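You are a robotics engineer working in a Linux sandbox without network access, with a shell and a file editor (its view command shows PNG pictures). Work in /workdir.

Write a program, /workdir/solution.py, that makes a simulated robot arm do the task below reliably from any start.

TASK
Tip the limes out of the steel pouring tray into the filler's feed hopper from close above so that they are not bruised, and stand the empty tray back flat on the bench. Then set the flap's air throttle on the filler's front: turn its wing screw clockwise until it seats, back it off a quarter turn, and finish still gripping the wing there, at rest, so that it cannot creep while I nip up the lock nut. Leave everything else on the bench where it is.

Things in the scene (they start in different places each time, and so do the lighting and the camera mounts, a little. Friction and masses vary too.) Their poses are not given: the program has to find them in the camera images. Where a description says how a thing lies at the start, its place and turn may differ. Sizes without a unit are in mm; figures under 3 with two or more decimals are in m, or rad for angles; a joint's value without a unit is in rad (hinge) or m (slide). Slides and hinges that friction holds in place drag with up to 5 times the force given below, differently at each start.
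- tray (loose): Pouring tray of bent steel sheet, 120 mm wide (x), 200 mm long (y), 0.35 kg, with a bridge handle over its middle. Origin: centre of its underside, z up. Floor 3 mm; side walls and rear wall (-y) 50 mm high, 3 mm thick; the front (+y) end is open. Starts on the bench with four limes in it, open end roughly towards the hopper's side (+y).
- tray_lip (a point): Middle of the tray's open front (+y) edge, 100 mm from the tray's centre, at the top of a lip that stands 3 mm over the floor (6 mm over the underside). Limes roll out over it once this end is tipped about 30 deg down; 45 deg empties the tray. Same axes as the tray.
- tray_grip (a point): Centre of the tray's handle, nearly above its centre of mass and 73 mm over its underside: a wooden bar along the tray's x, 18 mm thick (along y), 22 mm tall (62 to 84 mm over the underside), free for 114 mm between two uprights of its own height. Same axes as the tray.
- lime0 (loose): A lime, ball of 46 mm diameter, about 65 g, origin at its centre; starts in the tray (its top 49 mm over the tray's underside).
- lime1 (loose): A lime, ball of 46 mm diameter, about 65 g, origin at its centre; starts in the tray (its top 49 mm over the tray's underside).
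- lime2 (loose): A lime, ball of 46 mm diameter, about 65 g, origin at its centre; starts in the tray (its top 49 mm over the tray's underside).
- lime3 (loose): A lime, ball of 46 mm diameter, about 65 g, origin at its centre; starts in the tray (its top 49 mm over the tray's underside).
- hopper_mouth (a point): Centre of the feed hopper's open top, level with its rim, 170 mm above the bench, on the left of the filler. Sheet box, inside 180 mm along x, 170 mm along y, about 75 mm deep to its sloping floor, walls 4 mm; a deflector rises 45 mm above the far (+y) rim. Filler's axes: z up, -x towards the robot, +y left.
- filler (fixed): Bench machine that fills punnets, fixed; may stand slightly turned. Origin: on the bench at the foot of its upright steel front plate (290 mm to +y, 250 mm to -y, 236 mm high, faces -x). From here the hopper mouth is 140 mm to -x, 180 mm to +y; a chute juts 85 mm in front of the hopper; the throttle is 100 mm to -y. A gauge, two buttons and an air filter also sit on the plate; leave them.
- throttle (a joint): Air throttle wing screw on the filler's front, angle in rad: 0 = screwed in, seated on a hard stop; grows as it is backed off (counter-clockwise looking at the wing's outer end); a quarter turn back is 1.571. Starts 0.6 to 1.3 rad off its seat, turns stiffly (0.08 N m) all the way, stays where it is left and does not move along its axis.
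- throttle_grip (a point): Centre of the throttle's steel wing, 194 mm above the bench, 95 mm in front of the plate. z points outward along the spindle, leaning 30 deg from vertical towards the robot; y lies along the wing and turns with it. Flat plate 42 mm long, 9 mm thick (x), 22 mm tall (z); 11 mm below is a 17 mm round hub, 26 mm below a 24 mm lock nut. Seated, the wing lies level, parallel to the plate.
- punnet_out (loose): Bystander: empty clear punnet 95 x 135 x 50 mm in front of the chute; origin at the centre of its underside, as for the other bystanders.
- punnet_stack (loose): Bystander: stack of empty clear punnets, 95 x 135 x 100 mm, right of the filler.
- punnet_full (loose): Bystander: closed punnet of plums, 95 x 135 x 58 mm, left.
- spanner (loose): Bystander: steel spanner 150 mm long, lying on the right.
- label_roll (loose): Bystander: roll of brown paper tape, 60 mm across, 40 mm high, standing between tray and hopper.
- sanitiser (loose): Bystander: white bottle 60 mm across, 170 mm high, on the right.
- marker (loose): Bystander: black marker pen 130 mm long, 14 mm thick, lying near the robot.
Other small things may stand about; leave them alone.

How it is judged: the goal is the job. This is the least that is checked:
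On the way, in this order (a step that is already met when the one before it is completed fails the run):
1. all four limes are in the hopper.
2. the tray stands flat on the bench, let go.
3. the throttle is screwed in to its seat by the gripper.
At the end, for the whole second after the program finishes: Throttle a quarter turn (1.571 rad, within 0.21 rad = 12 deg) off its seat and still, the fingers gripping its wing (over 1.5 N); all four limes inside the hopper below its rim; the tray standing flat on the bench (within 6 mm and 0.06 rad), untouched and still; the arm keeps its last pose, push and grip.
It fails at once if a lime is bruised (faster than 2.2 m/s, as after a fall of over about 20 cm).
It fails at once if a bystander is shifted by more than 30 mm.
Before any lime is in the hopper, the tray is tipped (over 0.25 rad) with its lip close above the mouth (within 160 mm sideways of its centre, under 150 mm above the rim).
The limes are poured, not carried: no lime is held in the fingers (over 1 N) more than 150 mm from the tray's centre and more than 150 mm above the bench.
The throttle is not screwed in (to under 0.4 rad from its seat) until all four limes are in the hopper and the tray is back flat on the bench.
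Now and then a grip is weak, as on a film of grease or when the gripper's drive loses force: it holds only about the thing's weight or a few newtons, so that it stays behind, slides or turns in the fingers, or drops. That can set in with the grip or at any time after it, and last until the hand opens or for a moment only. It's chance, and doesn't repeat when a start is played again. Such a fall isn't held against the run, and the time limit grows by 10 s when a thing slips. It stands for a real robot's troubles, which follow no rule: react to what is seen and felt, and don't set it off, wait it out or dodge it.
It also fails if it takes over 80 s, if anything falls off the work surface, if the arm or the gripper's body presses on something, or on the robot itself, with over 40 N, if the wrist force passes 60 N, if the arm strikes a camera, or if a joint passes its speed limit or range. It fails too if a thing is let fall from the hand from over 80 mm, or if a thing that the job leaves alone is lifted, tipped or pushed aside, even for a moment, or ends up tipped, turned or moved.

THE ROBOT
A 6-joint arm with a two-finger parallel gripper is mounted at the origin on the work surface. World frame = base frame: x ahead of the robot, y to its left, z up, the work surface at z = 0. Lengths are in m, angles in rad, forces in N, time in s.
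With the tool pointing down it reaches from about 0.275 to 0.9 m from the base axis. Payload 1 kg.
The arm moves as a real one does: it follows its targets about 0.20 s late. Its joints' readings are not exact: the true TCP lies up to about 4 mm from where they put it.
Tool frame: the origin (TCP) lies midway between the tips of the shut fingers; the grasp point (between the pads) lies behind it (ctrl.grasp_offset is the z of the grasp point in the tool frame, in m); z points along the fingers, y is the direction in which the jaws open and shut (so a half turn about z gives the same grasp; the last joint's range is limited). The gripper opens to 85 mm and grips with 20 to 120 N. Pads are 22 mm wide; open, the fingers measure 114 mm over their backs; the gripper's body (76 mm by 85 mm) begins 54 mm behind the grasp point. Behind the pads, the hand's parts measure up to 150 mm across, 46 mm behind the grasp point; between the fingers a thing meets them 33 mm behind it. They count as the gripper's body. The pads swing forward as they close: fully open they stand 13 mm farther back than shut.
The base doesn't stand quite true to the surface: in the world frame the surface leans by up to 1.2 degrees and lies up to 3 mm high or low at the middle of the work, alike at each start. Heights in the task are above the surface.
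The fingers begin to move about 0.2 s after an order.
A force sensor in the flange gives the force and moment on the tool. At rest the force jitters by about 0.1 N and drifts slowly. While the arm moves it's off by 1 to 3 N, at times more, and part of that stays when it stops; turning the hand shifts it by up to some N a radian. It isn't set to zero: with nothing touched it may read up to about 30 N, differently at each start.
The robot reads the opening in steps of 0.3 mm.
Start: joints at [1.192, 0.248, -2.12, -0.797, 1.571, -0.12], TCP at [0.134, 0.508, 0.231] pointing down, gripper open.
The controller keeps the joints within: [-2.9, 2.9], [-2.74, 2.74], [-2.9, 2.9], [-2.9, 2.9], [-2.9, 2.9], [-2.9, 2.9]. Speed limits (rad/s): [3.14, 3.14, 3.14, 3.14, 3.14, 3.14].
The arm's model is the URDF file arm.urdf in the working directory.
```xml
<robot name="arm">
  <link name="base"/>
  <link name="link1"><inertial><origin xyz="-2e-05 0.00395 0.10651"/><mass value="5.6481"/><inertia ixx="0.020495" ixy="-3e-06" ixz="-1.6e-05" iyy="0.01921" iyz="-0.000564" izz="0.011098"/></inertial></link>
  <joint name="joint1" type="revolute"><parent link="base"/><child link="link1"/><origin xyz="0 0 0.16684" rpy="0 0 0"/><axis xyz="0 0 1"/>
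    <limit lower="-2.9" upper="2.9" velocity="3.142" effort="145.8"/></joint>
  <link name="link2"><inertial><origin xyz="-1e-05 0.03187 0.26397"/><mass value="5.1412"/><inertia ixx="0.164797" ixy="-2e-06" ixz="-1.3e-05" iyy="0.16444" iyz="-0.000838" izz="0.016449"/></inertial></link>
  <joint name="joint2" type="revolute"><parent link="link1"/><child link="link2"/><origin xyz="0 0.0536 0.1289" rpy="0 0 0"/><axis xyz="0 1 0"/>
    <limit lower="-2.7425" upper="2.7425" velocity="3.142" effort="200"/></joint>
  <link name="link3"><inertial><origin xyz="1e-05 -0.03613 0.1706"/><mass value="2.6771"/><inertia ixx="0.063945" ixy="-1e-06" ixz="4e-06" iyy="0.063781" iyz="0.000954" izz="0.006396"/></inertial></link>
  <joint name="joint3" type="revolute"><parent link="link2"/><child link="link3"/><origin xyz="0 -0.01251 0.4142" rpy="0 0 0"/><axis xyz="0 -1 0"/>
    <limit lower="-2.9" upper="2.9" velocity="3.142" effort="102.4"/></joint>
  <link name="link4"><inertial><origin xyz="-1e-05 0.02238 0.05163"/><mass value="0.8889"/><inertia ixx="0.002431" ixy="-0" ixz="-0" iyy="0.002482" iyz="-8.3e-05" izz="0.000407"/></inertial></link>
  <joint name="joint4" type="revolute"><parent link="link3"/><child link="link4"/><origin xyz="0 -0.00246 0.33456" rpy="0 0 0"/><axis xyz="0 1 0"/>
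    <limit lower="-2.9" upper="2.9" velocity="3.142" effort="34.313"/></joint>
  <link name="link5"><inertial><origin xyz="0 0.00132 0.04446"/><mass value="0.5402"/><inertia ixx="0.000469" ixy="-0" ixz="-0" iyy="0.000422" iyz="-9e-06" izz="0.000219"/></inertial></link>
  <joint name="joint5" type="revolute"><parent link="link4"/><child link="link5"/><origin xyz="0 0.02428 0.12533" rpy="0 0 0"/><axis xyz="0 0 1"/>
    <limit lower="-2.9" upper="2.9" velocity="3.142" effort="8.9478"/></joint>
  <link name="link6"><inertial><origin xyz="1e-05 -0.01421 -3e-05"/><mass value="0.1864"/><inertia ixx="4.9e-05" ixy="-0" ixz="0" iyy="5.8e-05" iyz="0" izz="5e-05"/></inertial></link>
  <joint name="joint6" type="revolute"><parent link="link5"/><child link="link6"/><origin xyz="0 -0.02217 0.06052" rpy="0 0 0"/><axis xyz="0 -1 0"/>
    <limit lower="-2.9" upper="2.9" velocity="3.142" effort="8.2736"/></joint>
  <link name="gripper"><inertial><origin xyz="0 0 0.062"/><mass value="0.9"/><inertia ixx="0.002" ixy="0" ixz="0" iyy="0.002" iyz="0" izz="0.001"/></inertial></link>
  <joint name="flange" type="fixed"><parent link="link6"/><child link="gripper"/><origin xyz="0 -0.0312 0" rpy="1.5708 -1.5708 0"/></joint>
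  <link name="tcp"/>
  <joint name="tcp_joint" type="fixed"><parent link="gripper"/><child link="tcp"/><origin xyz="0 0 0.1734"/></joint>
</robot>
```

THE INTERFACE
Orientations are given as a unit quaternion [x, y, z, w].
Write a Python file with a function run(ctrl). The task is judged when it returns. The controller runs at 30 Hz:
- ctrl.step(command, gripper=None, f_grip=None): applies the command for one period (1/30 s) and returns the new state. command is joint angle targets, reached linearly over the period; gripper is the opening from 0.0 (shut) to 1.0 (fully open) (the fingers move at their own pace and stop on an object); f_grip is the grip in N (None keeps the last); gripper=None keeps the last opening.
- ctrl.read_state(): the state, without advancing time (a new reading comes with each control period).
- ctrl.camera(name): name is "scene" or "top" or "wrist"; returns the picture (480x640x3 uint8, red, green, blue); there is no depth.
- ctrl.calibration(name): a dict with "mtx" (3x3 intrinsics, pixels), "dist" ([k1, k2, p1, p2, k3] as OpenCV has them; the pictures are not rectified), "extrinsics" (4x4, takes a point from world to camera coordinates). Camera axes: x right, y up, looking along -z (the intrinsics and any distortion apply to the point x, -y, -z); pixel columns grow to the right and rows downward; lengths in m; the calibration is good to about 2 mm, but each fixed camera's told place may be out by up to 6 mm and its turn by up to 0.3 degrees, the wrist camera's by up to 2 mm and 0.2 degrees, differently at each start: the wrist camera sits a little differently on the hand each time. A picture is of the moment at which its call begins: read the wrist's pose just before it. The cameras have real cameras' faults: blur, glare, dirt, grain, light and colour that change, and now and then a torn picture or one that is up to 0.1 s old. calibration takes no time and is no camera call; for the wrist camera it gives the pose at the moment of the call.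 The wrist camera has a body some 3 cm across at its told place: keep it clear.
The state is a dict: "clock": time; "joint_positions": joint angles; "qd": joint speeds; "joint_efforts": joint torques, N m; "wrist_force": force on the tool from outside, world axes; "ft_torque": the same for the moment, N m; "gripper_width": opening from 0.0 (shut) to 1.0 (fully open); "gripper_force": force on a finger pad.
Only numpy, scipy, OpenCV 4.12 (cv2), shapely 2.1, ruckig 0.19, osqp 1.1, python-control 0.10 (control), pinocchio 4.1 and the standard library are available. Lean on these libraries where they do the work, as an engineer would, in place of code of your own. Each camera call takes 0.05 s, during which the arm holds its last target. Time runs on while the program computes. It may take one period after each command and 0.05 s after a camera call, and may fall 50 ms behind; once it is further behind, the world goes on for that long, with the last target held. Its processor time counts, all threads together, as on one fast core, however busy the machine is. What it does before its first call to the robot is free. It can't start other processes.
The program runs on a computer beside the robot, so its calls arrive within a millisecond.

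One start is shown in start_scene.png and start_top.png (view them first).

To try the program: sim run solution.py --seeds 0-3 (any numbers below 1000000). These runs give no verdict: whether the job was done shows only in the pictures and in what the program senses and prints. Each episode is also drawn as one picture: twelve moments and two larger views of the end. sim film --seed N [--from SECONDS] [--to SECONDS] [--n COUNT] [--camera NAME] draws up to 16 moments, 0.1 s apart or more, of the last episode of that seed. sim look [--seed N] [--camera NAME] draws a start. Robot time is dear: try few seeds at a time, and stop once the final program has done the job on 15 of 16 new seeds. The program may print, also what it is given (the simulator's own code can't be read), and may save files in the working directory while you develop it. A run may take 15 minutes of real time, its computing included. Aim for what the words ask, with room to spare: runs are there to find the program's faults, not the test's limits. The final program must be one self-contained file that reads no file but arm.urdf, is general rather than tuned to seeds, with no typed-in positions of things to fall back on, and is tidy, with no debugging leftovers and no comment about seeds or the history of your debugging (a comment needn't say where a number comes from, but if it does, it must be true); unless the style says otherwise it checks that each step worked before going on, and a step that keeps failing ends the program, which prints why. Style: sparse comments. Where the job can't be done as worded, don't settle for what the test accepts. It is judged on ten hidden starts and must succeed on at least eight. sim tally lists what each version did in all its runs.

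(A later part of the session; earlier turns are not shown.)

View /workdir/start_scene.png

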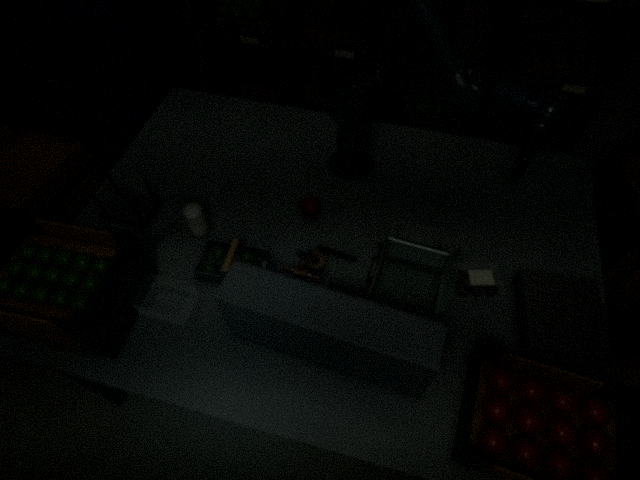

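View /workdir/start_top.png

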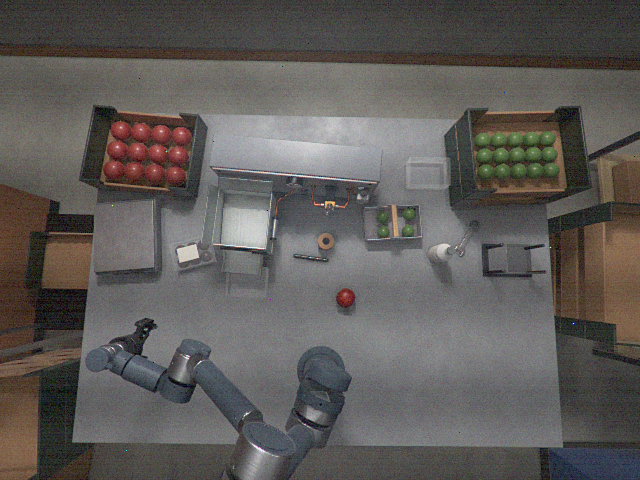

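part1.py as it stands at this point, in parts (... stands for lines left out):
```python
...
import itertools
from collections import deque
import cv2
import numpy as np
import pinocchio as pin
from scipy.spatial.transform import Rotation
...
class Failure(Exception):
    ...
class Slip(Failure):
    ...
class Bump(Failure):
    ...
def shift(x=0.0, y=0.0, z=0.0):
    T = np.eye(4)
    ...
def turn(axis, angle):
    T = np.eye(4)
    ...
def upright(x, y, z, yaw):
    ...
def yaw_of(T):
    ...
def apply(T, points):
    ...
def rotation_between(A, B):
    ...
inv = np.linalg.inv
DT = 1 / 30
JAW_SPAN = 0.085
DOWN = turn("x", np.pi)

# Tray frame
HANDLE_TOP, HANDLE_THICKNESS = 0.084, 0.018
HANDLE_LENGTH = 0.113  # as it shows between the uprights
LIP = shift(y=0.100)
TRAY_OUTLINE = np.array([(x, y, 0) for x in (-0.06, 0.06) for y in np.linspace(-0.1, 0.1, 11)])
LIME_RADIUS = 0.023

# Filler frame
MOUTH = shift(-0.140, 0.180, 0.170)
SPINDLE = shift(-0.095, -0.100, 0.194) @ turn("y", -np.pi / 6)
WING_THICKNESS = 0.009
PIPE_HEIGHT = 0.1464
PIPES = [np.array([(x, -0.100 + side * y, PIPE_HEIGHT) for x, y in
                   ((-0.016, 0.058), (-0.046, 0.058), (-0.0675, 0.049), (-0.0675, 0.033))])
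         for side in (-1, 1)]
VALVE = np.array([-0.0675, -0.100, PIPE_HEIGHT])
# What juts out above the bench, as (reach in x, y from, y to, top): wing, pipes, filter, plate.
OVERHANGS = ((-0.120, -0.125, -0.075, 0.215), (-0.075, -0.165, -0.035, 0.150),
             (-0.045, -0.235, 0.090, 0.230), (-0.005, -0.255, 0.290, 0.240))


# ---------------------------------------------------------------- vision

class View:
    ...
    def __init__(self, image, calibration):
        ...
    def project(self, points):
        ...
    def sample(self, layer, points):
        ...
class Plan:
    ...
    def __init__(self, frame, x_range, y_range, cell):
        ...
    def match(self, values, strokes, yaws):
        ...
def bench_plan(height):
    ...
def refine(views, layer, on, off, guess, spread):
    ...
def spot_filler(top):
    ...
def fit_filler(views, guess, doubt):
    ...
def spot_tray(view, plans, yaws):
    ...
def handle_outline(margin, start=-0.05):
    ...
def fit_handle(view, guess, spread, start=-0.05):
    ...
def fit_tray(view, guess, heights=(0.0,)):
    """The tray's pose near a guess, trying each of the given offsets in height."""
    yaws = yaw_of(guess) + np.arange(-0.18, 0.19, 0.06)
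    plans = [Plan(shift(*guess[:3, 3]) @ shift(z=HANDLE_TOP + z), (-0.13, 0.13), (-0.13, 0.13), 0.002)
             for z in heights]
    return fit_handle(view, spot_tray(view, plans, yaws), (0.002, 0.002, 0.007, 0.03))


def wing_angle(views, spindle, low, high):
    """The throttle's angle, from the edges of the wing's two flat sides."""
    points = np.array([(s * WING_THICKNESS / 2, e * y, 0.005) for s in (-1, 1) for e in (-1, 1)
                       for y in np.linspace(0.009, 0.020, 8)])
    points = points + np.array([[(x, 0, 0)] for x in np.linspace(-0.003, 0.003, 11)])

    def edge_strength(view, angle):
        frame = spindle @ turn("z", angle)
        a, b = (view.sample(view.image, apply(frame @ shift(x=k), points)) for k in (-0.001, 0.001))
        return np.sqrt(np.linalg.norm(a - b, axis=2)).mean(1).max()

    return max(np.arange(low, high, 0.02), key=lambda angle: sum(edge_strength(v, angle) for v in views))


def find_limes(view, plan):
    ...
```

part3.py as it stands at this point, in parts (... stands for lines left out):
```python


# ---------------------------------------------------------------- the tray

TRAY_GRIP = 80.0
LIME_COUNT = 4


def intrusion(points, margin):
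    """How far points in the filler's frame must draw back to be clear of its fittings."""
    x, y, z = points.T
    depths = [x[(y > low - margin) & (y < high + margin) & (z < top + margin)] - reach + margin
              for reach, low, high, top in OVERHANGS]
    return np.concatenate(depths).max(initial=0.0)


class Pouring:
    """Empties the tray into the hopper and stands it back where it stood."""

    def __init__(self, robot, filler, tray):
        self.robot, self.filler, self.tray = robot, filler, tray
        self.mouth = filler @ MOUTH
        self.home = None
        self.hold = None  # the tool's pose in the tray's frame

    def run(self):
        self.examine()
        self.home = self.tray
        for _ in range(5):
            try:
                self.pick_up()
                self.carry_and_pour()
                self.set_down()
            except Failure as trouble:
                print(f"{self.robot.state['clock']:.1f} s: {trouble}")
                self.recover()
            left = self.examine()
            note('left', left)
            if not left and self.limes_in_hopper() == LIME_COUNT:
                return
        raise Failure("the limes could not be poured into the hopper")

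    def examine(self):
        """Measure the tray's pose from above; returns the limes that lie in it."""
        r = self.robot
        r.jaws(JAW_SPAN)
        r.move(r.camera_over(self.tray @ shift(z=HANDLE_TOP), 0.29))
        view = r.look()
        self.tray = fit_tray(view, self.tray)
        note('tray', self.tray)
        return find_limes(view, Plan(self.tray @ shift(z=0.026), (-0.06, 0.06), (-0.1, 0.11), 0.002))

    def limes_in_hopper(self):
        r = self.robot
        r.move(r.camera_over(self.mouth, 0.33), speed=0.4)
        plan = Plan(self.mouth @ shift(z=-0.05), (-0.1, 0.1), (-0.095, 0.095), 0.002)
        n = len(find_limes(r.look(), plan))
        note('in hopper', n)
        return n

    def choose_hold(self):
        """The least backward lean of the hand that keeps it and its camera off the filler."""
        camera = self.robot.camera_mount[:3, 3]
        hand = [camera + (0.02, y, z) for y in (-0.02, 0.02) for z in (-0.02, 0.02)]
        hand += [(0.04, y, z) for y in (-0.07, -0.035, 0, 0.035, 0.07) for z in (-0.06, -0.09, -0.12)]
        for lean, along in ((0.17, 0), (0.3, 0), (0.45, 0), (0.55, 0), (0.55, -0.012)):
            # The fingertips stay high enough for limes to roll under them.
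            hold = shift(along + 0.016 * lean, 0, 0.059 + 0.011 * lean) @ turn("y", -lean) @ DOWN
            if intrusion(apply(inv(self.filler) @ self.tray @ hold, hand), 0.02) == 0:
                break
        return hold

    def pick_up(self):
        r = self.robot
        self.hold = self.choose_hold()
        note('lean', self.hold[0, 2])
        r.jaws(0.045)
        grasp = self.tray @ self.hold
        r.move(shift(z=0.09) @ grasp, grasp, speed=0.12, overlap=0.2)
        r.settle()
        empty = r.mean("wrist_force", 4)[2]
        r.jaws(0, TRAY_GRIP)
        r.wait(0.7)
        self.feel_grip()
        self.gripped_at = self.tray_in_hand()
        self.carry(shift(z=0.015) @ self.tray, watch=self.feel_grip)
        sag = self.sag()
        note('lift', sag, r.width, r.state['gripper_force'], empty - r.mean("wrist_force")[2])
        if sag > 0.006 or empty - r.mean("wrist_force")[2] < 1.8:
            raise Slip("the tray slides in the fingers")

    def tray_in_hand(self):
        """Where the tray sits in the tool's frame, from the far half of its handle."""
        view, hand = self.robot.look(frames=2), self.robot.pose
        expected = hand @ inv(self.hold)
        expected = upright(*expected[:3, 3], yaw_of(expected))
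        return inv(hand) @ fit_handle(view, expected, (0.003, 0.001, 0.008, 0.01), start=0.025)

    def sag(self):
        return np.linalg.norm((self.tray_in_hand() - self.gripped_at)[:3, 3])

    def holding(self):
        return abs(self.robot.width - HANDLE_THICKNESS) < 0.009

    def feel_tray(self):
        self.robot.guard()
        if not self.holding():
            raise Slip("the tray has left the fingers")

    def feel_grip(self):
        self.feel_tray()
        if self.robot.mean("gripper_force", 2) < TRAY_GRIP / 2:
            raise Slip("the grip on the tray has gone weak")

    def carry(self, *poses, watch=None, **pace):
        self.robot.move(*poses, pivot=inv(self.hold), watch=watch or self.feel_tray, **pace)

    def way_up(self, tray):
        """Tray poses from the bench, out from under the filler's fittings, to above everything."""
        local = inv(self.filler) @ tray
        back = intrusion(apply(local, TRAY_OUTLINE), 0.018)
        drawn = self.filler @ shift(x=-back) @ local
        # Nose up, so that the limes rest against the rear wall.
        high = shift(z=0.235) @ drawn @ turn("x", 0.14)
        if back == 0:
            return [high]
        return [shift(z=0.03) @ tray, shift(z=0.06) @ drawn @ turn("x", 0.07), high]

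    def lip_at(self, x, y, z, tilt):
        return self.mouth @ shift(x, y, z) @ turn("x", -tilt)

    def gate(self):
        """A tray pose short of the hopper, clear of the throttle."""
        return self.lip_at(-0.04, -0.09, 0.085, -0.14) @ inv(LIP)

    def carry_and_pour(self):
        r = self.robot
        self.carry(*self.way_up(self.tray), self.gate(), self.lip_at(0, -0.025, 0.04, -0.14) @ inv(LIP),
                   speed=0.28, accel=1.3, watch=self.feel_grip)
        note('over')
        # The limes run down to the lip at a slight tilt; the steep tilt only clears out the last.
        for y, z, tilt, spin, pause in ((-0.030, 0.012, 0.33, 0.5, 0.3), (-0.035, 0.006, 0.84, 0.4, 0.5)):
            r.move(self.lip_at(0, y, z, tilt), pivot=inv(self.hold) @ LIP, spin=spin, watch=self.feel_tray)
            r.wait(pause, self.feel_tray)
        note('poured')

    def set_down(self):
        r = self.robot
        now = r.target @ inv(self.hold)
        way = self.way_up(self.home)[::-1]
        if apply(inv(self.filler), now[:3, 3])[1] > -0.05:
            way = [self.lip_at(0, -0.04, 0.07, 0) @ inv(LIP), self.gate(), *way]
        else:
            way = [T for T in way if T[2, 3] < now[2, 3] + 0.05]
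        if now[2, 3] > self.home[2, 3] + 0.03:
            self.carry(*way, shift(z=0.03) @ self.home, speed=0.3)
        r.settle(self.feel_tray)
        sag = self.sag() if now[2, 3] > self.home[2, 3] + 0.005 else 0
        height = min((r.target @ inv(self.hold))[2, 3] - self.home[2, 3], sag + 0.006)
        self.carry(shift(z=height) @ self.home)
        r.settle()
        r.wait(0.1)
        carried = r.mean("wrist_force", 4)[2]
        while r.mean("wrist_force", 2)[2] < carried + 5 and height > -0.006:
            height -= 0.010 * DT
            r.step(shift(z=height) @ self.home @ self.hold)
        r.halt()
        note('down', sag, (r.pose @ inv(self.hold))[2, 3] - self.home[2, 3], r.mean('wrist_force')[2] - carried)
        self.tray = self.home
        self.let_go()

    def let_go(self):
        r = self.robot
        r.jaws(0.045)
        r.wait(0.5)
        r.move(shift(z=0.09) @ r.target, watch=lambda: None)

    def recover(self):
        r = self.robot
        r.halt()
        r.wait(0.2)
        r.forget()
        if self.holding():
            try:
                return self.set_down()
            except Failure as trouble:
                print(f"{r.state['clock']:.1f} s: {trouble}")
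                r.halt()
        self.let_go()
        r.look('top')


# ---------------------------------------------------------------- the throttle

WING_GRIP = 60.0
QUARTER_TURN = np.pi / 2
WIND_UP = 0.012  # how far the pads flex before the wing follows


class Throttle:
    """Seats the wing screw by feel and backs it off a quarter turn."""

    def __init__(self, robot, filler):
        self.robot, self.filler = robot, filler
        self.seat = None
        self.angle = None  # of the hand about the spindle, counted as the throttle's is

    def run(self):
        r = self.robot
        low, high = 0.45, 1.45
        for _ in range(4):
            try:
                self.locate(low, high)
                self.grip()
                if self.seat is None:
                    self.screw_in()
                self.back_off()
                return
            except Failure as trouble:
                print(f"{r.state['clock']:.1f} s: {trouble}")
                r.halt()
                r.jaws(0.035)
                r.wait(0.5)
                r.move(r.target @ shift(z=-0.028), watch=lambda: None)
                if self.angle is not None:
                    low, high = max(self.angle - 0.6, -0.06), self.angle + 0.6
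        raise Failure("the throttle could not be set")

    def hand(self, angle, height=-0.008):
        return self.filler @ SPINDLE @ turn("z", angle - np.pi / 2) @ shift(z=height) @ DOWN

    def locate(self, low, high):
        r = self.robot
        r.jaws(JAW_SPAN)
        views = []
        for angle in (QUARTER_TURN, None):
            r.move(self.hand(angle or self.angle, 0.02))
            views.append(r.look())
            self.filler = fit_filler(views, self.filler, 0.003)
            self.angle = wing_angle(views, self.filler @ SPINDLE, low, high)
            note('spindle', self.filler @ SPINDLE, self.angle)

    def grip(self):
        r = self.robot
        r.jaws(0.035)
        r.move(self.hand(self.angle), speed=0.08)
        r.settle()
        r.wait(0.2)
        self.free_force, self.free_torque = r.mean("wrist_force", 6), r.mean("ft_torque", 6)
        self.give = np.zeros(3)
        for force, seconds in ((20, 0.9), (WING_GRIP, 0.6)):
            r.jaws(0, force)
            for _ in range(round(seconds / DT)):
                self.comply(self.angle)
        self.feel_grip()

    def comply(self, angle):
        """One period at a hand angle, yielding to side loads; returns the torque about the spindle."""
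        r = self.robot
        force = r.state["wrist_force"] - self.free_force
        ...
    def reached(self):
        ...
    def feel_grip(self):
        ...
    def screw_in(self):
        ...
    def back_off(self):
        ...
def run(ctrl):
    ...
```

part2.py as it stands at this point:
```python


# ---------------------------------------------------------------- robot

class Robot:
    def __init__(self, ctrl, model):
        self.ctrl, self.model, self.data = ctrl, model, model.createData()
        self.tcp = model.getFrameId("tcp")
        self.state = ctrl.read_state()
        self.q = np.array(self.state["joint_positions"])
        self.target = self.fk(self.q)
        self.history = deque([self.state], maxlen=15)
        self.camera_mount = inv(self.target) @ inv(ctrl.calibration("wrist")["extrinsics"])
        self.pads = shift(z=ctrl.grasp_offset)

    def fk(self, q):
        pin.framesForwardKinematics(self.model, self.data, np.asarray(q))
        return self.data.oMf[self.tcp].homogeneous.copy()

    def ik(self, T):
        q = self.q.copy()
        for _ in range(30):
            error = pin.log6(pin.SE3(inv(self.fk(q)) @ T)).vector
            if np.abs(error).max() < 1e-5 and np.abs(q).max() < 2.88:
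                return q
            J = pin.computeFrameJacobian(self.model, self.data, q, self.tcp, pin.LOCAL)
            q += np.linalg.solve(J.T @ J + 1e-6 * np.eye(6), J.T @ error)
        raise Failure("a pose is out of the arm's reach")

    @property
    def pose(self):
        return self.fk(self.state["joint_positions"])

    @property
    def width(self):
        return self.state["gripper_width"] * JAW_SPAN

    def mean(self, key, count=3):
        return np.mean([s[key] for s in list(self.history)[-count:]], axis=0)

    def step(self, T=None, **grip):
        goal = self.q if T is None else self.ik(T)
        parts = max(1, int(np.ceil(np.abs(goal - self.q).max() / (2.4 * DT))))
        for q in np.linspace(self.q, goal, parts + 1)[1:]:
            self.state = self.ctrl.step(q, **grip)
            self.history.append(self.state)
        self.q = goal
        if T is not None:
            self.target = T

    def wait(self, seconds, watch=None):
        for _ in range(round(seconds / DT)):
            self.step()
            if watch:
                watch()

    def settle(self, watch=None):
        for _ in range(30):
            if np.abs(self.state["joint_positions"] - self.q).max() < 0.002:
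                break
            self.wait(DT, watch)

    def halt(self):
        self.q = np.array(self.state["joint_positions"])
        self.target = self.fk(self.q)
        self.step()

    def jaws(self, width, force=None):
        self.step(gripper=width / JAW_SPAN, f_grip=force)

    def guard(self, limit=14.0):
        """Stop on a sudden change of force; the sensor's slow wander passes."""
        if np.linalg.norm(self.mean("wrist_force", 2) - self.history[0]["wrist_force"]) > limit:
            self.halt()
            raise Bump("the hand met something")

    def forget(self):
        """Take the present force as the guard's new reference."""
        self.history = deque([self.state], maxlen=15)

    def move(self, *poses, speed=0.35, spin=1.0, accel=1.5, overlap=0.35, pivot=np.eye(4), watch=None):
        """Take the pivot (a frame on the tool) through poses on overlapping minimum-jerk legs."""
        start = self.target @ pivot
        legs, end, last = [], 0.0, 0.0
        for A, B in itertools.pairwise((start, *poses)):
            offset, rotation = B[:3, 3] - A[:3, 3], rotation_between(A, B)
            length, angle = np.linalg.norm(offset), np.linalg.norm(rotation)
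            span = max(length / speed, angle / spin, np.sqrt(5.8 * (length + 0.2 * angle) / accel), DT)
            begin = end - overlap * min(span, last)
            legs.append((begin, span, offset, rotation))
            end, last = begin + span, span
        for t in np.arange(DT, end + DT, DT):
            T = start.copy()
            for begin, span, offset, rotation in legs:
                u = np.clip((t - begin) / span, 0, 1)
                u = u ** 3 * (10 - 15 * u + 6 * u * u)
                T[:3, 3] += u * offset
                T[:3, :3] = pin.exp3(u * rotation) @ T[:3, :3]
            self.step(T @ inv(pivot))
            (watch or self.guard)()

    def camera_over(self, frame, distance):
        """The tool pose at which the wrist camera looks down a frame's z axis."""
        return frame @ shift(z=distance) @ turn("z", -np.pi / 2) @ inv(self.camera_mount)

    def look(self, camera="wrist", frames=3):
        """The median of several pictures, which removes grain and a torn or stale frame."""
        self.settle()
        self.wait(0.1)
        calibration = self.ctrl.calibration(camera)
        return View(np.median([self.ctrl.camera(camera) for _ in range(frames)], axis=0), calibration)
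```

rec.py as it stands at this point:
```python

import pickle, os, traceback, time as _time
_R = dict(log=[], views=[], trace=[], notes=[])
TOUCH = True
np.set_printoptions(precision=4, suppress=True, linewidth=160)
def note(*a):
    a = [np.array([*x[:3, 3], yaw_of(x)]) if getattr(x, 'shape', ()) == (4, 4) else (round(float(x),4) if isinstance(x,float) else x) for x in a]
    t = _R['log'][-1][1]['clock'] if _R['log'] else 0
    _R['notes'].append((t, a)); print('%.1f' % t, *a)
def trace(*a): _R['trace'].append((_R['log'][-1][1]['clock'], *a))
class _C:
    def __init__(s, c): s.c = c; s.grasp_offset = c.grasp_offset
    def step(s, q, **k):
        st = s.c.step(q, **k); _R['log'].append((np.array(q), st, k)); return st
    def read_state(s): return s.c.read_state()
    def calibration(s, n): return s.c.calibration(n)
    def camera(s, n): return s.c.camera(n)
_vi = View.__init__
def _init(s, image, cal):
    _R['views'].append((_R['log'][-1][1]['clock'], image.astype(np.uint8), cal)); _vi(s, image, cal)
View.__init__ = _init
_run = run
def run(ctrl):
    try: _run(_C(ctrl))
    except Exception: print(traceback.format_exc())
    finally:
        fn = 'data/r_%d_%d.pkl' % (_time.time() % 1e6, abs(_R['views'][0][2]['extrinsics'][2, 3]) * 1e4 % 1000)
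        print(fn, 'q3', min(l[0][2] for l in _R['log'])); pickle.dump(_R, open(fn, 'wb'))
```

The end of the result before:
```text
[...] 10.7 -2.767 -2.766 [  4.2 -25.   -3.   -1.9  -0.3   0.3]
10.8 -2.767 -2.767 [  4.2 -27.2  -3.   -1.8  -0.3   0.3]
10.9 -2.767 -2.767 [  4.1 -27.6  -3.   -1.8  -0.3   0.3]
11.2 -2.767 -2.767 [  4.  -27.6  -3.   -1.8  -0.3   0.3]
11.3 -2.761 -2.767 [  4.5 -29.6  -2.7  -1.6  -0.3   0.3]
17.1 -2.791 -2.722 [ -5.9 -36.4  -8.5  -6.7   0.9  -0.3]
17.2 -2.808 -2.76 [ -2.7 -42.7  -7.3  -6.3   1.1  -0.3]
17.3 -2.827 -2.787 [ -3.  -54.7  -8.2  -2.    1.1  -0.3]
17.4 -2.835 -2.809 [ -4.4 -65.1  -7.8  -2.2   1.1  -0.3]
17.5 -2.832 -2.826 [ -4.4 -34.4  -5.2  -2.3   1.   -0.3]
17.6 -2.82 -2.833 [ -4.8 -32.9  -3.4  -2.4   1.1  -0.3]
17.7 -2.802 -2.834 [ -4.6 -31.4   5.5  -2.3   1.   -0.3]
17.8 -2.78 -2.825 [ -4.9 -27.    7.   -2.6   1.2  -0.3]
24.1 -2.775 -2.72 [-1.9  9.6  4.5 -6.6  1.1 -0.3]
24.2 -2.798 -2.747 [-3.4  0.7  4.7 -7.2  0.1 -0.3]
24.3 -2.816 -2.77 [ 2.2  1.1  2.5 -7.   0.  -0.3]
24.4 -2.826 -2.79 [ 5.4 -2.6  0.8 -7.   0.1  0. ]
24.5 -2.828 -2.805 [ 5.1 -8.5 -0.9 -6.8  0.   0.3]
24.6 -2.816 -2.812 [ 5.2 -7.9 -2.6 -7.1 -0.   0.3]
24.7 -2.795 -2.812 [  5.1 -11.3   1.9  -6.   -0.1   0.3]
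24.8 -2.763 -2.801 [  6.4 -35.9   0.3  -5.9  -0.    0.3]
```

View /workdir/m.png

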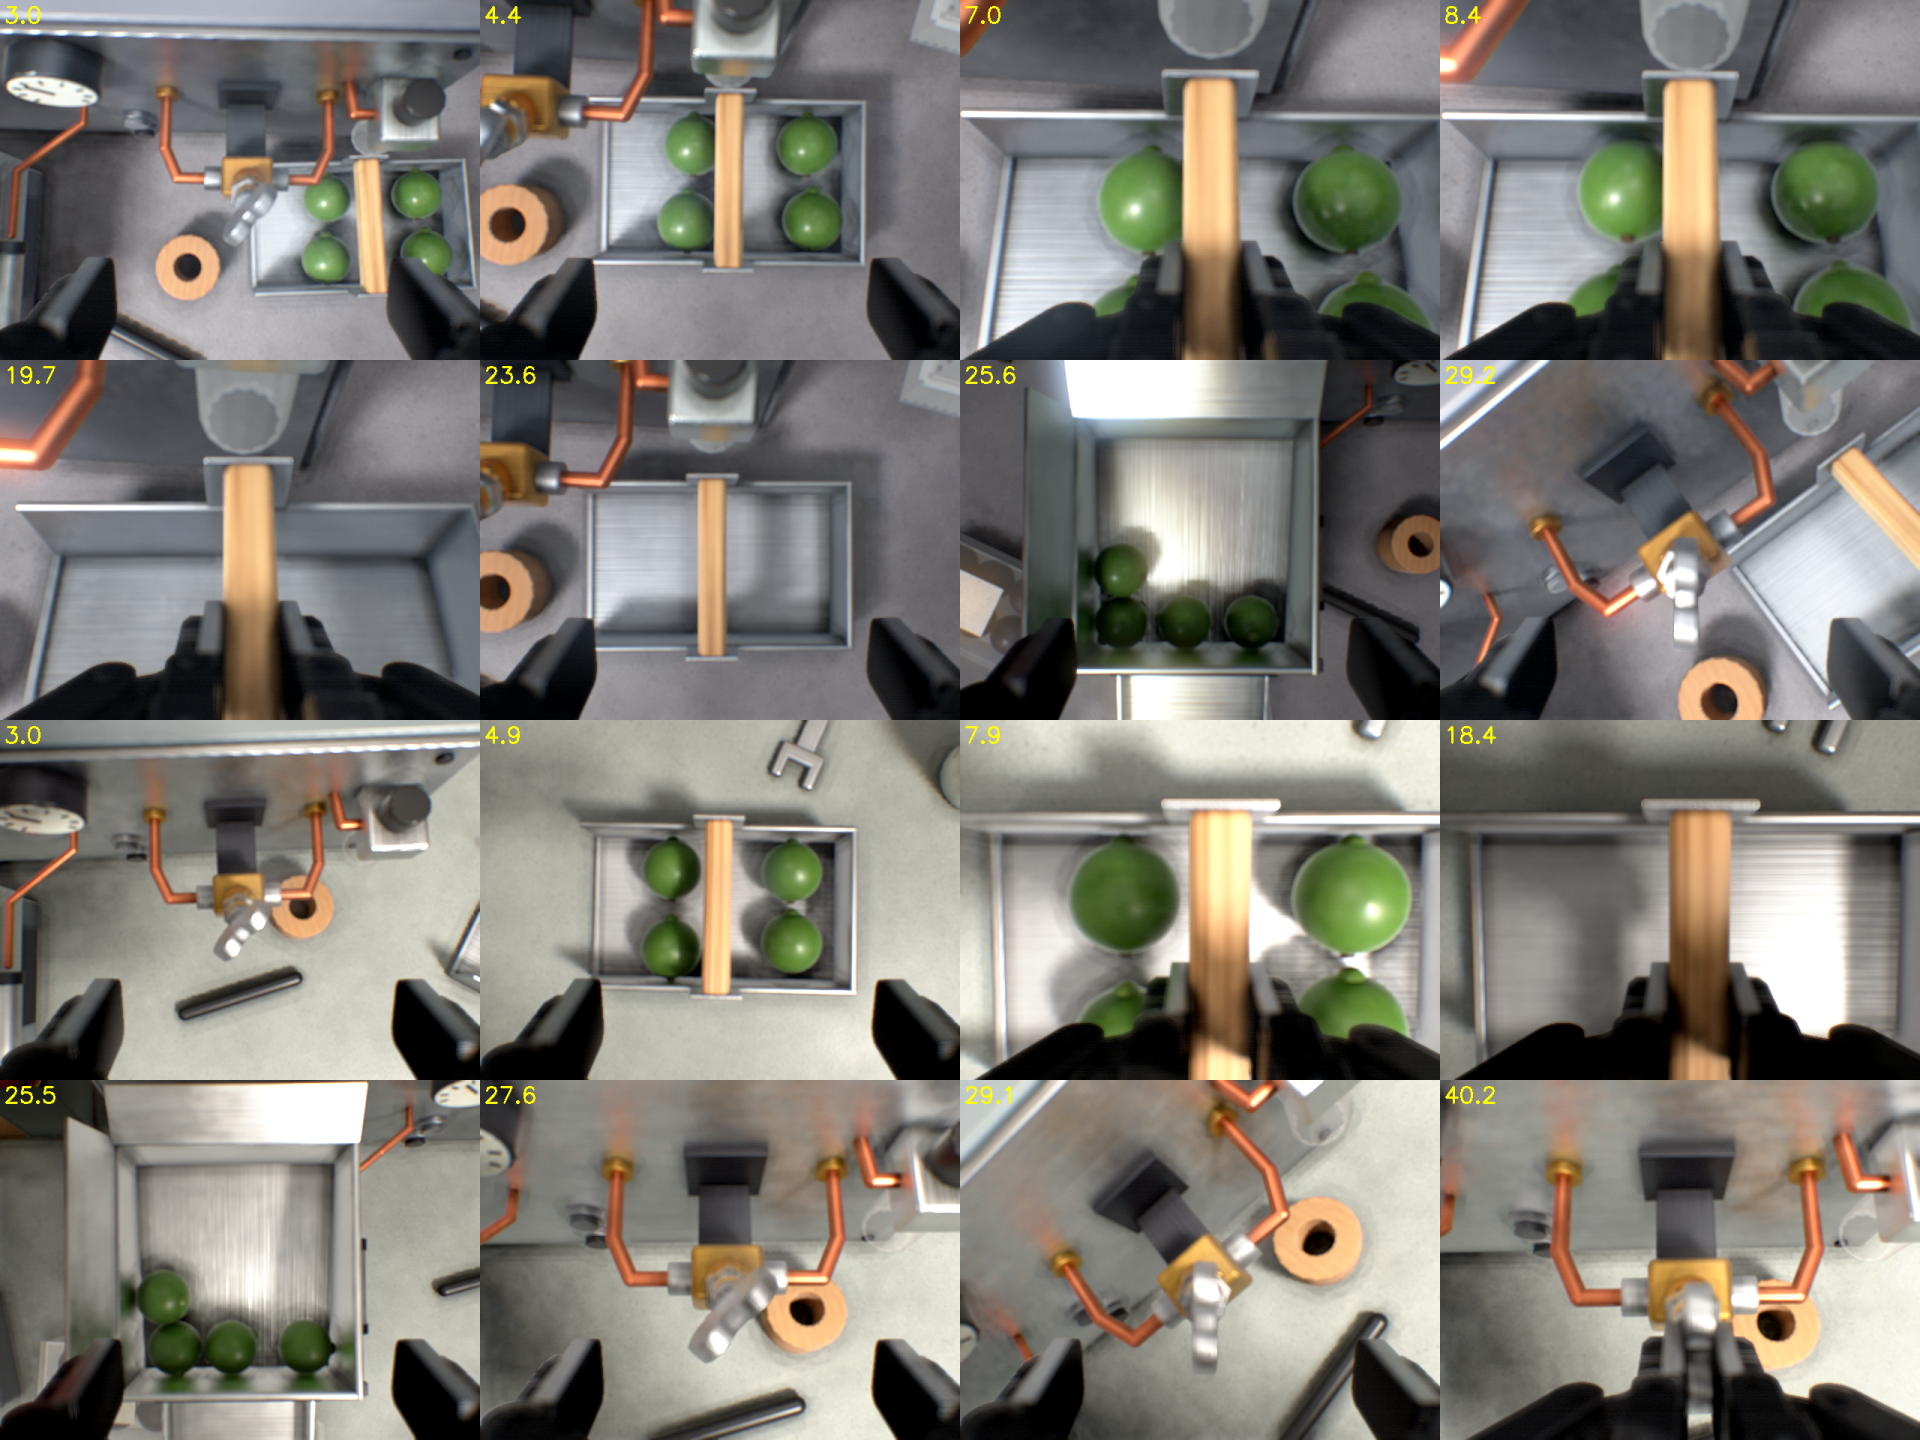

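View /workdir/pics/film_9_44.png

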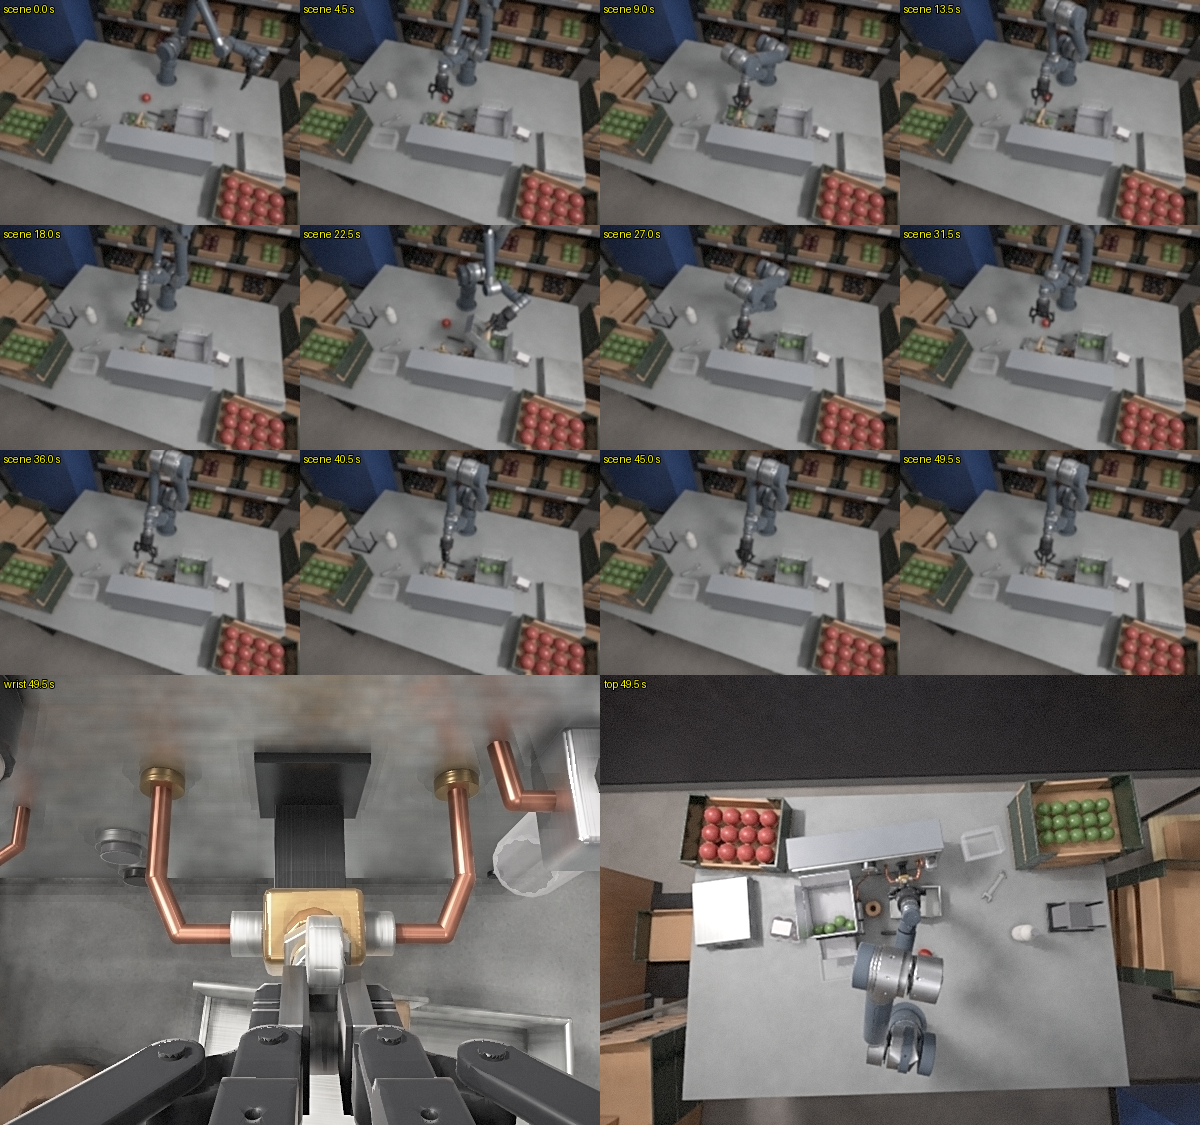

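```bash
cd /workdir; python3 - <<'E'
s=open('part1.py').read()
a=s.index('# What juts'); b=s.index('\n\n\n# ------',a)
s=s[:a]+'''# What juts out over the bench: reach in x, then extent in y and in z.
FITTINGS = ((-0.120, -0.122, -0.078, 0.160, 0.215),  # wing screw
            (-0.095, -0.135, -0.065, 0.123, 0.170),  # valve
            (-0.073, -0.165, -0.035, 0.138, 0.155),  # pipes
            (-0.052, -0.235, -0.180, 0.084, 0.195),  # air filter
            (-0.040, -0.035, 0.090, 0.050, 0.230),  # gauge and buttons
            (0.000, -0.255, 0.290, -0.020, 0.240))  # plate'''+s[b:]
s=s.replace('''TRAY_OUTLINE = np.array([(x, y, 0) for x in (-0.06, 0.06) for y in np.linspace(-0.1, 0.1, 11)])''',
'''TRAY_OUTLINE = np.array([(x, y, 0.084 if abs(y) < 0.025 else 0.050)
                         for x in (-0.06, 0.06) for y in np.linspace(-0.1, 0.1, 11)])''')
s=s.replace('''def wing_angle''','''def triangulate(views, points):
    """The point nearest to the rays from each view's camera through the matching point."""
    A, b = np.zeros((3, 3)), np.zeros(3)
    for view, point in zip(views, points):
        eye = inv(view.calibration["extrinsics"])[:3, 3]
        ray = (point - eye) / np.linalg.norm(point - eye)
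        across = np.eye(3) - np.outer(ray, ray)
        A, b = A + across, b + across @ eye
    return np.linalg.solve(A, b)


def wing_angle''')
open('part1.py','w').write(s)

s=open('part3.py').read()
b=s.index('# ---------------------------------------------------------------- the throttle')
s='''

# ---------------------------------------------------------------- the tray

TRAY_GRIP = 80.0
TRAY_JAWS = 0.045
LIME_COUNT = 4
TRAVEL_HEIGHT = 0.235


def intrusion(points, margin, rise=0.0):
    """How far points in the filler's frame must draw back to clear its fittings as they rise."""
    x, y, z = points.T
    depths = [x[(y > y0 - margin) & (y < y1 + margin) & (z + rise > z0) & (z < z1 + margin)] - reach + margin
              for reach, y0, y1, z0, z1 in FITTINGS]
    return np.concatenate(depths).max(initial=0.0)


class Pouring:
    """Empties the tray into the hopper and stands it back where it stood."""

    def __init__(self, robot, filler, tray):
        self.robot, self.filler, self.tray = robot, filler, tray
        self.mouth = filler @ MOUTH
        self.lookout = shift(z=0.12) @ robot.start
        self.home = None
        self.hold = None  # the tool's pose in the tray's frame
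        self.gripped_at = None

    def run(self):
        limes = self.examine()
        self.home = self.drawn_back(self.tray, 0.035)
        for _ in range(6):
            try:
                self.pick_up()
                if limes:
                    self.carry_and_pour()
                self.set_down()
            except Failure as trouble:
                self.robot.report(trouble)
                self.recover()
            limes = 0 if self.perched() else self.examine()
            note('left', limes)
            if not limes and self.at_home():
                if self.limes_in_hopper() == LIME_COUNT:
                    return
                raise Failure("not all the limes are in the hopper")
        raise Failure("the tray could not be emptied and put back")

    def perched(self):
        return self.tray[2, 3] - self.home[2, 3] > 0.012

    def at_home(self):
        offset = inv(self.home) @ self.tray
        return np.linalg.norm(offset[:2, 3]) < 0.025 and abs(offset[2, 3]) < 0.006

    def examine(self):
        """Measure the tray's pose from above; returns how many limes lie in it."""
        r = self.robot
        r.jaws(JAW_SPAN)
        r.move(r.camera_over(self.tray @ shift(z=HANDLE_TOP), 0.29))
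        view = r.look()
        self.tray = fit_tray(view, self.tray)
        note('tray', self.tray)
        return len(find_limes(view, Plan(self.tray @ shift(z=0.026), (-0.06, 0.06), (-0.1, 0.11), 0.002)))

    def limes_in_hopper(self):
        r = self.robot
        r.move(r.camera_over(self.mouth, 0.33), speed=0.4)
        plan = Plan(self.mouth @ shift(z=-0.05), (-0.1, 0.1), (-0.095, 0.095), 0.002)
        n = len(find_limes(r.look(), plan))
        note('in hopper', n)
        return n

    def choose_hold(self):
        """The least backward lean of the hand that keeps it and its camera off the filler."""
        camera = self.robot.camera_mount[:3, 3]
        hand = [camera + (0.018, y, z) for y in (-0.018, 0.018) for z in (-0.018, 0.018)]
        hand += [(0.04, y, z) for y in (-0.07, -0.035, 0, 0.035, 0.07) for z in (-0.06, -0.09, -0.12)]
        for lean in np.arange(0.15, 0.61, 0.05):
            # The fingertips stay high enough for limes to roll under them.
            hold = shift(0.016 * lean, 0, 0.059 + 0.011 * lean) @ turn("y", -lean) @ DOWN
            if intrusion(apply(inv(self.filler) @ self.tray @ hold, hand), 0.010, rise=0.2) == 0:
                break
        return hold

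    def pick_up(self):
        r = self.robot
        self.hold, self.gripped_at = self.choose_hold(), None
        note('lean', self.hold[0, 2])
        grasp = self.tray @ self.hold
        r.jaws(TRAY_JAWS)
        r.move(shift(z=0.09) @ grasp, grasp, speed=0.14, overlap=0.2)
        r.settle()
        empty = r.mean("wrist_force", 4)[2]
        if self.perched():
            # A light grip lets a tilted tray swing level as it comes free.
            r.jaws(0, 20)
            r.wait(0.7)
            self.tray = shift(z=0.05) @ self.tray
            self.carry(self.tray, speed=0.05)
        r.jaws(0, TRAY_GRIP)
        r.wait(0.7)
        self.feel_grip()
        self.gripped_at = self.tray_in_hand()
        clear = self.drawn_back(self.tray, 0.035)
        self.carry(shift(z=0.003) @ self.tray, shift(z=0.003) @ clear, shift(z=0.016) @ clear, watch=self.feel_grip)
        self.tray = clear
        sag = self.sag()
        note('lift', sag, r.width, r.state['gripper_force'], empty - r.mean("wrist_force")[2])
        if sag > 0.006 or empty - r.mean("wrist_force")[2] < 1.8:
            raise Slip("the tray slides in the fingers")

    def tray_in_hand(self):
        """Where the tray sits in the tool's frame, from the far half of its handle."""
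        view, hand = self.robot.look(frames=2), self.robot.pose
        expected = hand @ inv(self.hold)
        expected = upright(*expected[:3, 3], yaw_of(expected))
        return inv(hand) @ fit_handle(view, expected, (0.003, 0.001, 0.008, 0.01), start=0.025)

    def sag(self):
        return np.linalg.norm((self.tray_in_hand() - self.gripped_at)[:3, 3])

    def holding(self):
        return -0.009 < self.robot.width - HANDLE_THICKNESS < 0.012

    def feel_tray(self):
        self.robot.guard()
        if not self.holding():
            raise Slip("the tray has left the fingers")

    def feel_grip(self):
        self.feel_tray()
        if self.robot.mean("gripper_force", 2) < TRAY_GRIP / 2:
            raise Slip("the grip on the tray has gone weak")

    def carry(self, *poses, watch=None, **pace):
        self.robot.move(*poses, pivot=inv(self.hold), watch=watch or self.feel_tray, **pace)

    def drawn_back(self, tray, rise):
        """The nearest pose from which the tray can rise so far without meeting the filler."""
        local = inv(self.filler) @ tray
        return self.filler @ shift(x=-intrusion(apply(local, TRAY_OUTLINE), 0.012, rise)) @ local

    def travelling(self):
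        """Nose up to keep the limes in; banked to take lean off the hand, which spares the elbow."""
        return turn("x", 0.14) @ turn("y", np.clip(np.arcsin(self.hold[0, 2]) - 0.3, 0, 0.2))

    def way_up(self, tray):
        """Tray poses from where it stands, out from under the fittings, to above everything."""
        out = self.drawn_back(tray, TRAVEL_HEIGHT)
        high = shift(z=max(TRAVEL_HEIGHT - out[2, 3], 0.02)) @ out @ self.travelling()
        if np.allclose(out, tray):
            return [high]
        return [shift(z=0.03) @ tray, shift(z=0.065) @ out @ self.travelling(), high]

    def lip_at(self, y, z, tilt):
        return self.mouth @ shift(0, y, z) @ turn("x", -tilt)

    def gate(self):
        """A tray pose short of the hopper, clear of the throttle."""
        return self.mouth @ shift(-0.04, -0.19, 0.075) @ self.travelling()

    def carry_and_pour(self):
        r = self.robot
        self.carry(*self.way_up(self.tray), self.gate(), self.lip_at(-0.025, 0.04, -0.14) @ inv(LIP),
                   speed=0.28, accel=1.3, watch=self.feel_grip)
        note('over')
        # The limes run down to the lip at a slight tilt; the steep tilt only clears out the last.
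        for y, z, tilt, spin, pause in ((-0.030, 0.012, 0.33, 0.5, 0.3), (-0.035, 0.006, 0.84, 0.45, 0.4)):
            r.move(self.lip_at(y, z, tilt), pivot=inv(self.hold) @ LIP, spin=spin, watch=self.feel_tray)
            r.wait(pause, self.feel_tray)
        note('poured')

    def way_home(self):
        now = self.robot.target @ inv(self.hold)
        way = self.way_up(self.home)[::-1]
        if np.linalg.norm((now - self.home)[:2, 3]) < 0.01 + np.linalg.norm((way[0] - self.home)[:2, 3]):
            return [T for T in way if T[2, 3] < now[2, 3] + 0.03]
        _, y, z = apply(inv(self.mouth), now[:3, 3])
        if y > -0.2 and z > 0:
            return [self.mouth @ shift(0, y - 0.03, max(z, 0.07)), self.gate(), *way]
        if now[2, 3] < TRAVEL_HEIGHT - 0.03:
            return self.way_up(upright(*now[:3, 3], yaw_of(now))) + way
        return way

    def set_down(self):
        r = self.robot
        way = self.way_home()
        height = 0.03 if way else min((r.target @ inv(self.hold))[2, 3] - self.home[2, 3], 0.03)
        self.carry(*way, shift(z=height) @ self.home, speed=0.3)
        r.settle(self.feel_tray)
        sag = 0 if self.gripped_at is None else self.sag()
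        height = min(height, sag + 0.006)
        self.carry(shift(z=height) @ self.home)
        r.settle()
        r.wait(0.1)
        carried = r.mean("wrist_force", 4)[2]
        while r.mean("wrist_force", 2)[2] < carried + 5 and height > -0.006:
            height -= 0.010 * DT
            r.step(shift(z=height) @ self.home @ self.hold)
        r.halt()
        note('down', sag, (r.pose @ inv(self.hold))[2, 3] - self.home[2, 3], r.mean('wrist_force')[2] - carried)
        self.tray = self.home
        self.let_go()

    def let_go(self):
        r = self.robot
        r.jaws(TRAY_JAWS)
        r.wait(0.5)
        r.forget()
        r.move(shift(z=0.09) @ r.target)

    def recover(self):
        """Put the tray down if it is still in the hand; otherwise find where it fell."""
        r = self.robot
        r.halt()
        r.wait(0.2)
        r.forget()
        height = (r.pose @ inv(self.hold))[2, 3] - self.tray[2, 3]
        if self.holding() and height > 0.004:
            try:
                return self.set_down()
            except Failure as trouble:
                r.report(trouble)
                r.halt()
                height = np.inf
        self.let_go()
        if height > 0.04:
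            self.search()

    def search(self):
        r = self.robot
        r.jaws(JAW_SPAN)
        r.move(upright(*r.target[:2, 3], 0.38, 0) @ DOWN, self.lookout, speed=0.5)
        plans = [bench_plan(HANDLE_TOP + z) for z in (0, 0.13)]
        guess = spot_tray(r.look("top", 5), plans, np.arange(-1.5, 1.6, 0.1))
        note('spot', guess)
        r.move(r.camera_over(self.mouth, 0.40), speed=0.5)
        views, centres = [], []
        for side in (0.05, -0.05):
            r.move(r.camera_over(shift(guess[0, 3], guess[1, 3] + side, 0), 0.54), speed=0.45)
            views.append(r.look())
            plans = [Plan(shift(*guess[:2, 3], z), (-0.15, 0.15), (-0.15, 0.15), 0.002)
                     for z in np.arange(0.07, 0.29, 0.035)]
            seen = spot_tray(views[-1], plans, yaw_of(guess) + np.arange(-0.15, 0.16, 0.05))
            centres.append(apply(seen, (0, 0, HANDLE_TOP)))
        self.tray = upright(*triangulate(views, centres), yaw_of(seen)) @ shift(z=-0.078)
        note('found', self.tray)


'''+s[b:]
s=s.replace('''print(f"{r.state['clock']:.1f} s: {trouble}")''','r.report(trouble)')
open('part3.py','w').write(s)
s=open('part2.py').read()
s=s.replace("        self.target = self.fk(self.q)\n        self.history","        self.start = self.target = self.fk(self.q)\n        self.history")
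s=s.replace('''    def step(self''','''    def report(self, trouble):
        print(f"{self.state['clock']:.1f} s: {trouble}")

    def step(self''')
open('part2.py','w').write(s)
s=open('rec.py').read()
s=s.replace("    def step(s, q, **k):\n","""    def step(s, q, **k):
        if INJECT:
            t0 = next((t for t, a in _R['notes'] if a[0] == INJECT[0]), None)
            if t0 is not None:
                t = _R['log'][-1][1]['clock'] - t0 - INJECT[1]
                if 0 < t and not hasattr(s, 'a'): s.a = 1; k = dict(gripper=INJECT[2]); print('inject')
                if .35 < t and not hasattr(s, 'b'): s.b = 1; k = dict(gripper=0)
""").replace("TOUCH = True","INJECT = None")
open('rec.py','w').write(s)
E
cat > mk.sh <<'E'
cat part1.py part2.py part3.py rec.py | sed "s/^INJECT = None/INJECT = ${1:-None}/" > dev.py
E
sh mk.sh; sim run dev.py --seeds 1;  sh mk.sh "('lift',1.3,.26)"; sim run dev.py --seeds 44; sh mk.sh "('over',1.2,.26)"; sim run dev.py --seeds 5
```

```text
seed 1: ran (48.97 s, 0.05 s of it while the program computed)
  peaks (forces smoothed over 0.04 s; joint_speed as a share of its limit): {'wrist_N': 12.58, 'joint_speed': 0.62}
  printed:
    3.0 filler [0.5923 0.0842 0.0011 0.1088]
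    4.4 tray [ 0.5186 -0.1339 -0.0031  0.1503]
    4.4 lean 0.5646
    8.1 lift 0.0069 0.0163 78.2799 6.9307
    8.1 s: the tray slides in the fingers
    11.2 down 0.0044 0.0012 6.9292
    13.9 tray [ 0.4913 -0.135  -0.0024  0.1496]
    13.9 left 4
    13.9 lean 0.3894
    17.4 lift 0.0015 0.0163 78.4312 7.4525
    20.1 over
    22.9 poured
    28.3 down 0.0015 0.0018 6.0309
    30.7 tray [ 0.4911 -0.1351 -0.0024  0.1495]
    30.7 left 0
    32.6 in hopper 4
    34.9 spindle [ 0.5093 -0.0256  0.1908  0.1061] 0.93
    36.2 spindle [ 0.5094 -0.0256  0.1912  0.1055] 0.93
    42.2 seat -0.0113 0.414 0.1919
    46.4 end 1.5582 0.0076 [ 0.0006 -0.0009  0.0029]
    Done: limes poured, tray back, throttle held a quarter turn off its seat.
    data/r_226510_854.pkl q3 -2.5959491378523
seed 1 drawn, picture: /workdir/pics/film_11_1.png
1 run
seed 44: ran (73.63 s, 0.05 s of it while the program computed)
  peaks (forces smoothed over 0.04 s; joint_speed as a share of its limit): {'wrist_N': 26.07, 'joint_speed': 0.63}
  printed:
    3.0 filler [ 0.6003  0.0918 -0.0002  0.1058]
    4.4 tray [ 0.4718 -0.058  -0.0007  0.0067]
    4.4 lean 0.5646
    8.1 lift 0.0003 0.0163 78.3734 6.6261
    inject
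    9.6 s: the grip on the tray has gone weak
    10.1 s: the tray has left the fingers
    13.9 spot [ 0.408 -0.071  0.     0.1  ]
    18.6 found [ 0.3982 -0.0719  0.0189  0.1   ]
    18.6 left 0
    18.6 lean 0.1494
    24.9 lift 0.0003 0.0156 80.0628 7.6482
    29.7 down 0.0007 0.0118 6.7314
    31.9 tray [ 0.4835 -0.0594 -0.0011 -0.0066]
    31.9 left 4
    31.9 lean 0.5646
    34.7 s: the grip on the tray has gone weak
    37.7 tray [ 0.4838 -0.0583 -0.0003 -0.0115]
    37.7 left 4
    37.7 lean 0.5646
    41.5 lift 0.0031 0.0163 78.411 7.397
    44.2 over
    47.0 poured
    52.4 down 0.0016 0.0012 7.0428
    55.2 tray [ 0.4721 -0.0565 -0.0017  0.0061]
    55.2 left 0
    57.1 in hopper 4
    59.1 spindle [ 0.5167 -0.0174  0.1913  0.1027] 1.25
    60.3 spindle [ 0.5168 -0.0172  0.1915  0.1006] 1.25
    66.9 seat -0.0022 0.6912 0.4644
    71.1 end 1.5742 0.0076 [-0.002  -0.001   0.0009]
    Done: limes poured, tray back, throttle held a quarter turn off its seat.
    data/r_226606_819.pkl q3 -2.6939464093579617
seed 44 drawn, picture: /workdir/pics/film_12_44.png
1 run
seed 5: ran (27.11 s, 0.11 s of it while the program computed)
  peaks (forces smoothed over 0.04 s; joint_speed as a share of its limit): {'wrist_N': 21.2, 'joint_speed': 0.49}
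  printed:
    3.1 filler [0.6253 0.0356 0.0008 0.0032]
    4.8 tray [ 0.4177 -0.2964 -0.0028 -0.3978]
    4.8 lean 0.1494
    8.2 lift 0.0003 0.0163 78.3468 6.6754
    10.8 over
    inject
    12.7 s: the tray has left the fingers
    16.7 spot [ 0.588  0.094  0.    -0.7  ]
    20.9 found [ 0.5745  0.0966  0.0657 -0.7   ]
    20.9 left 0
    20.9 lean 0.5646
    24.7 s: the hand met something
    Stopped: the hand met something
    data/r_226647_797.pkl q3 -2.4556389500451345
seed 5 drawn, picture: /workdir/pics/film_13_5.png
1 run
```

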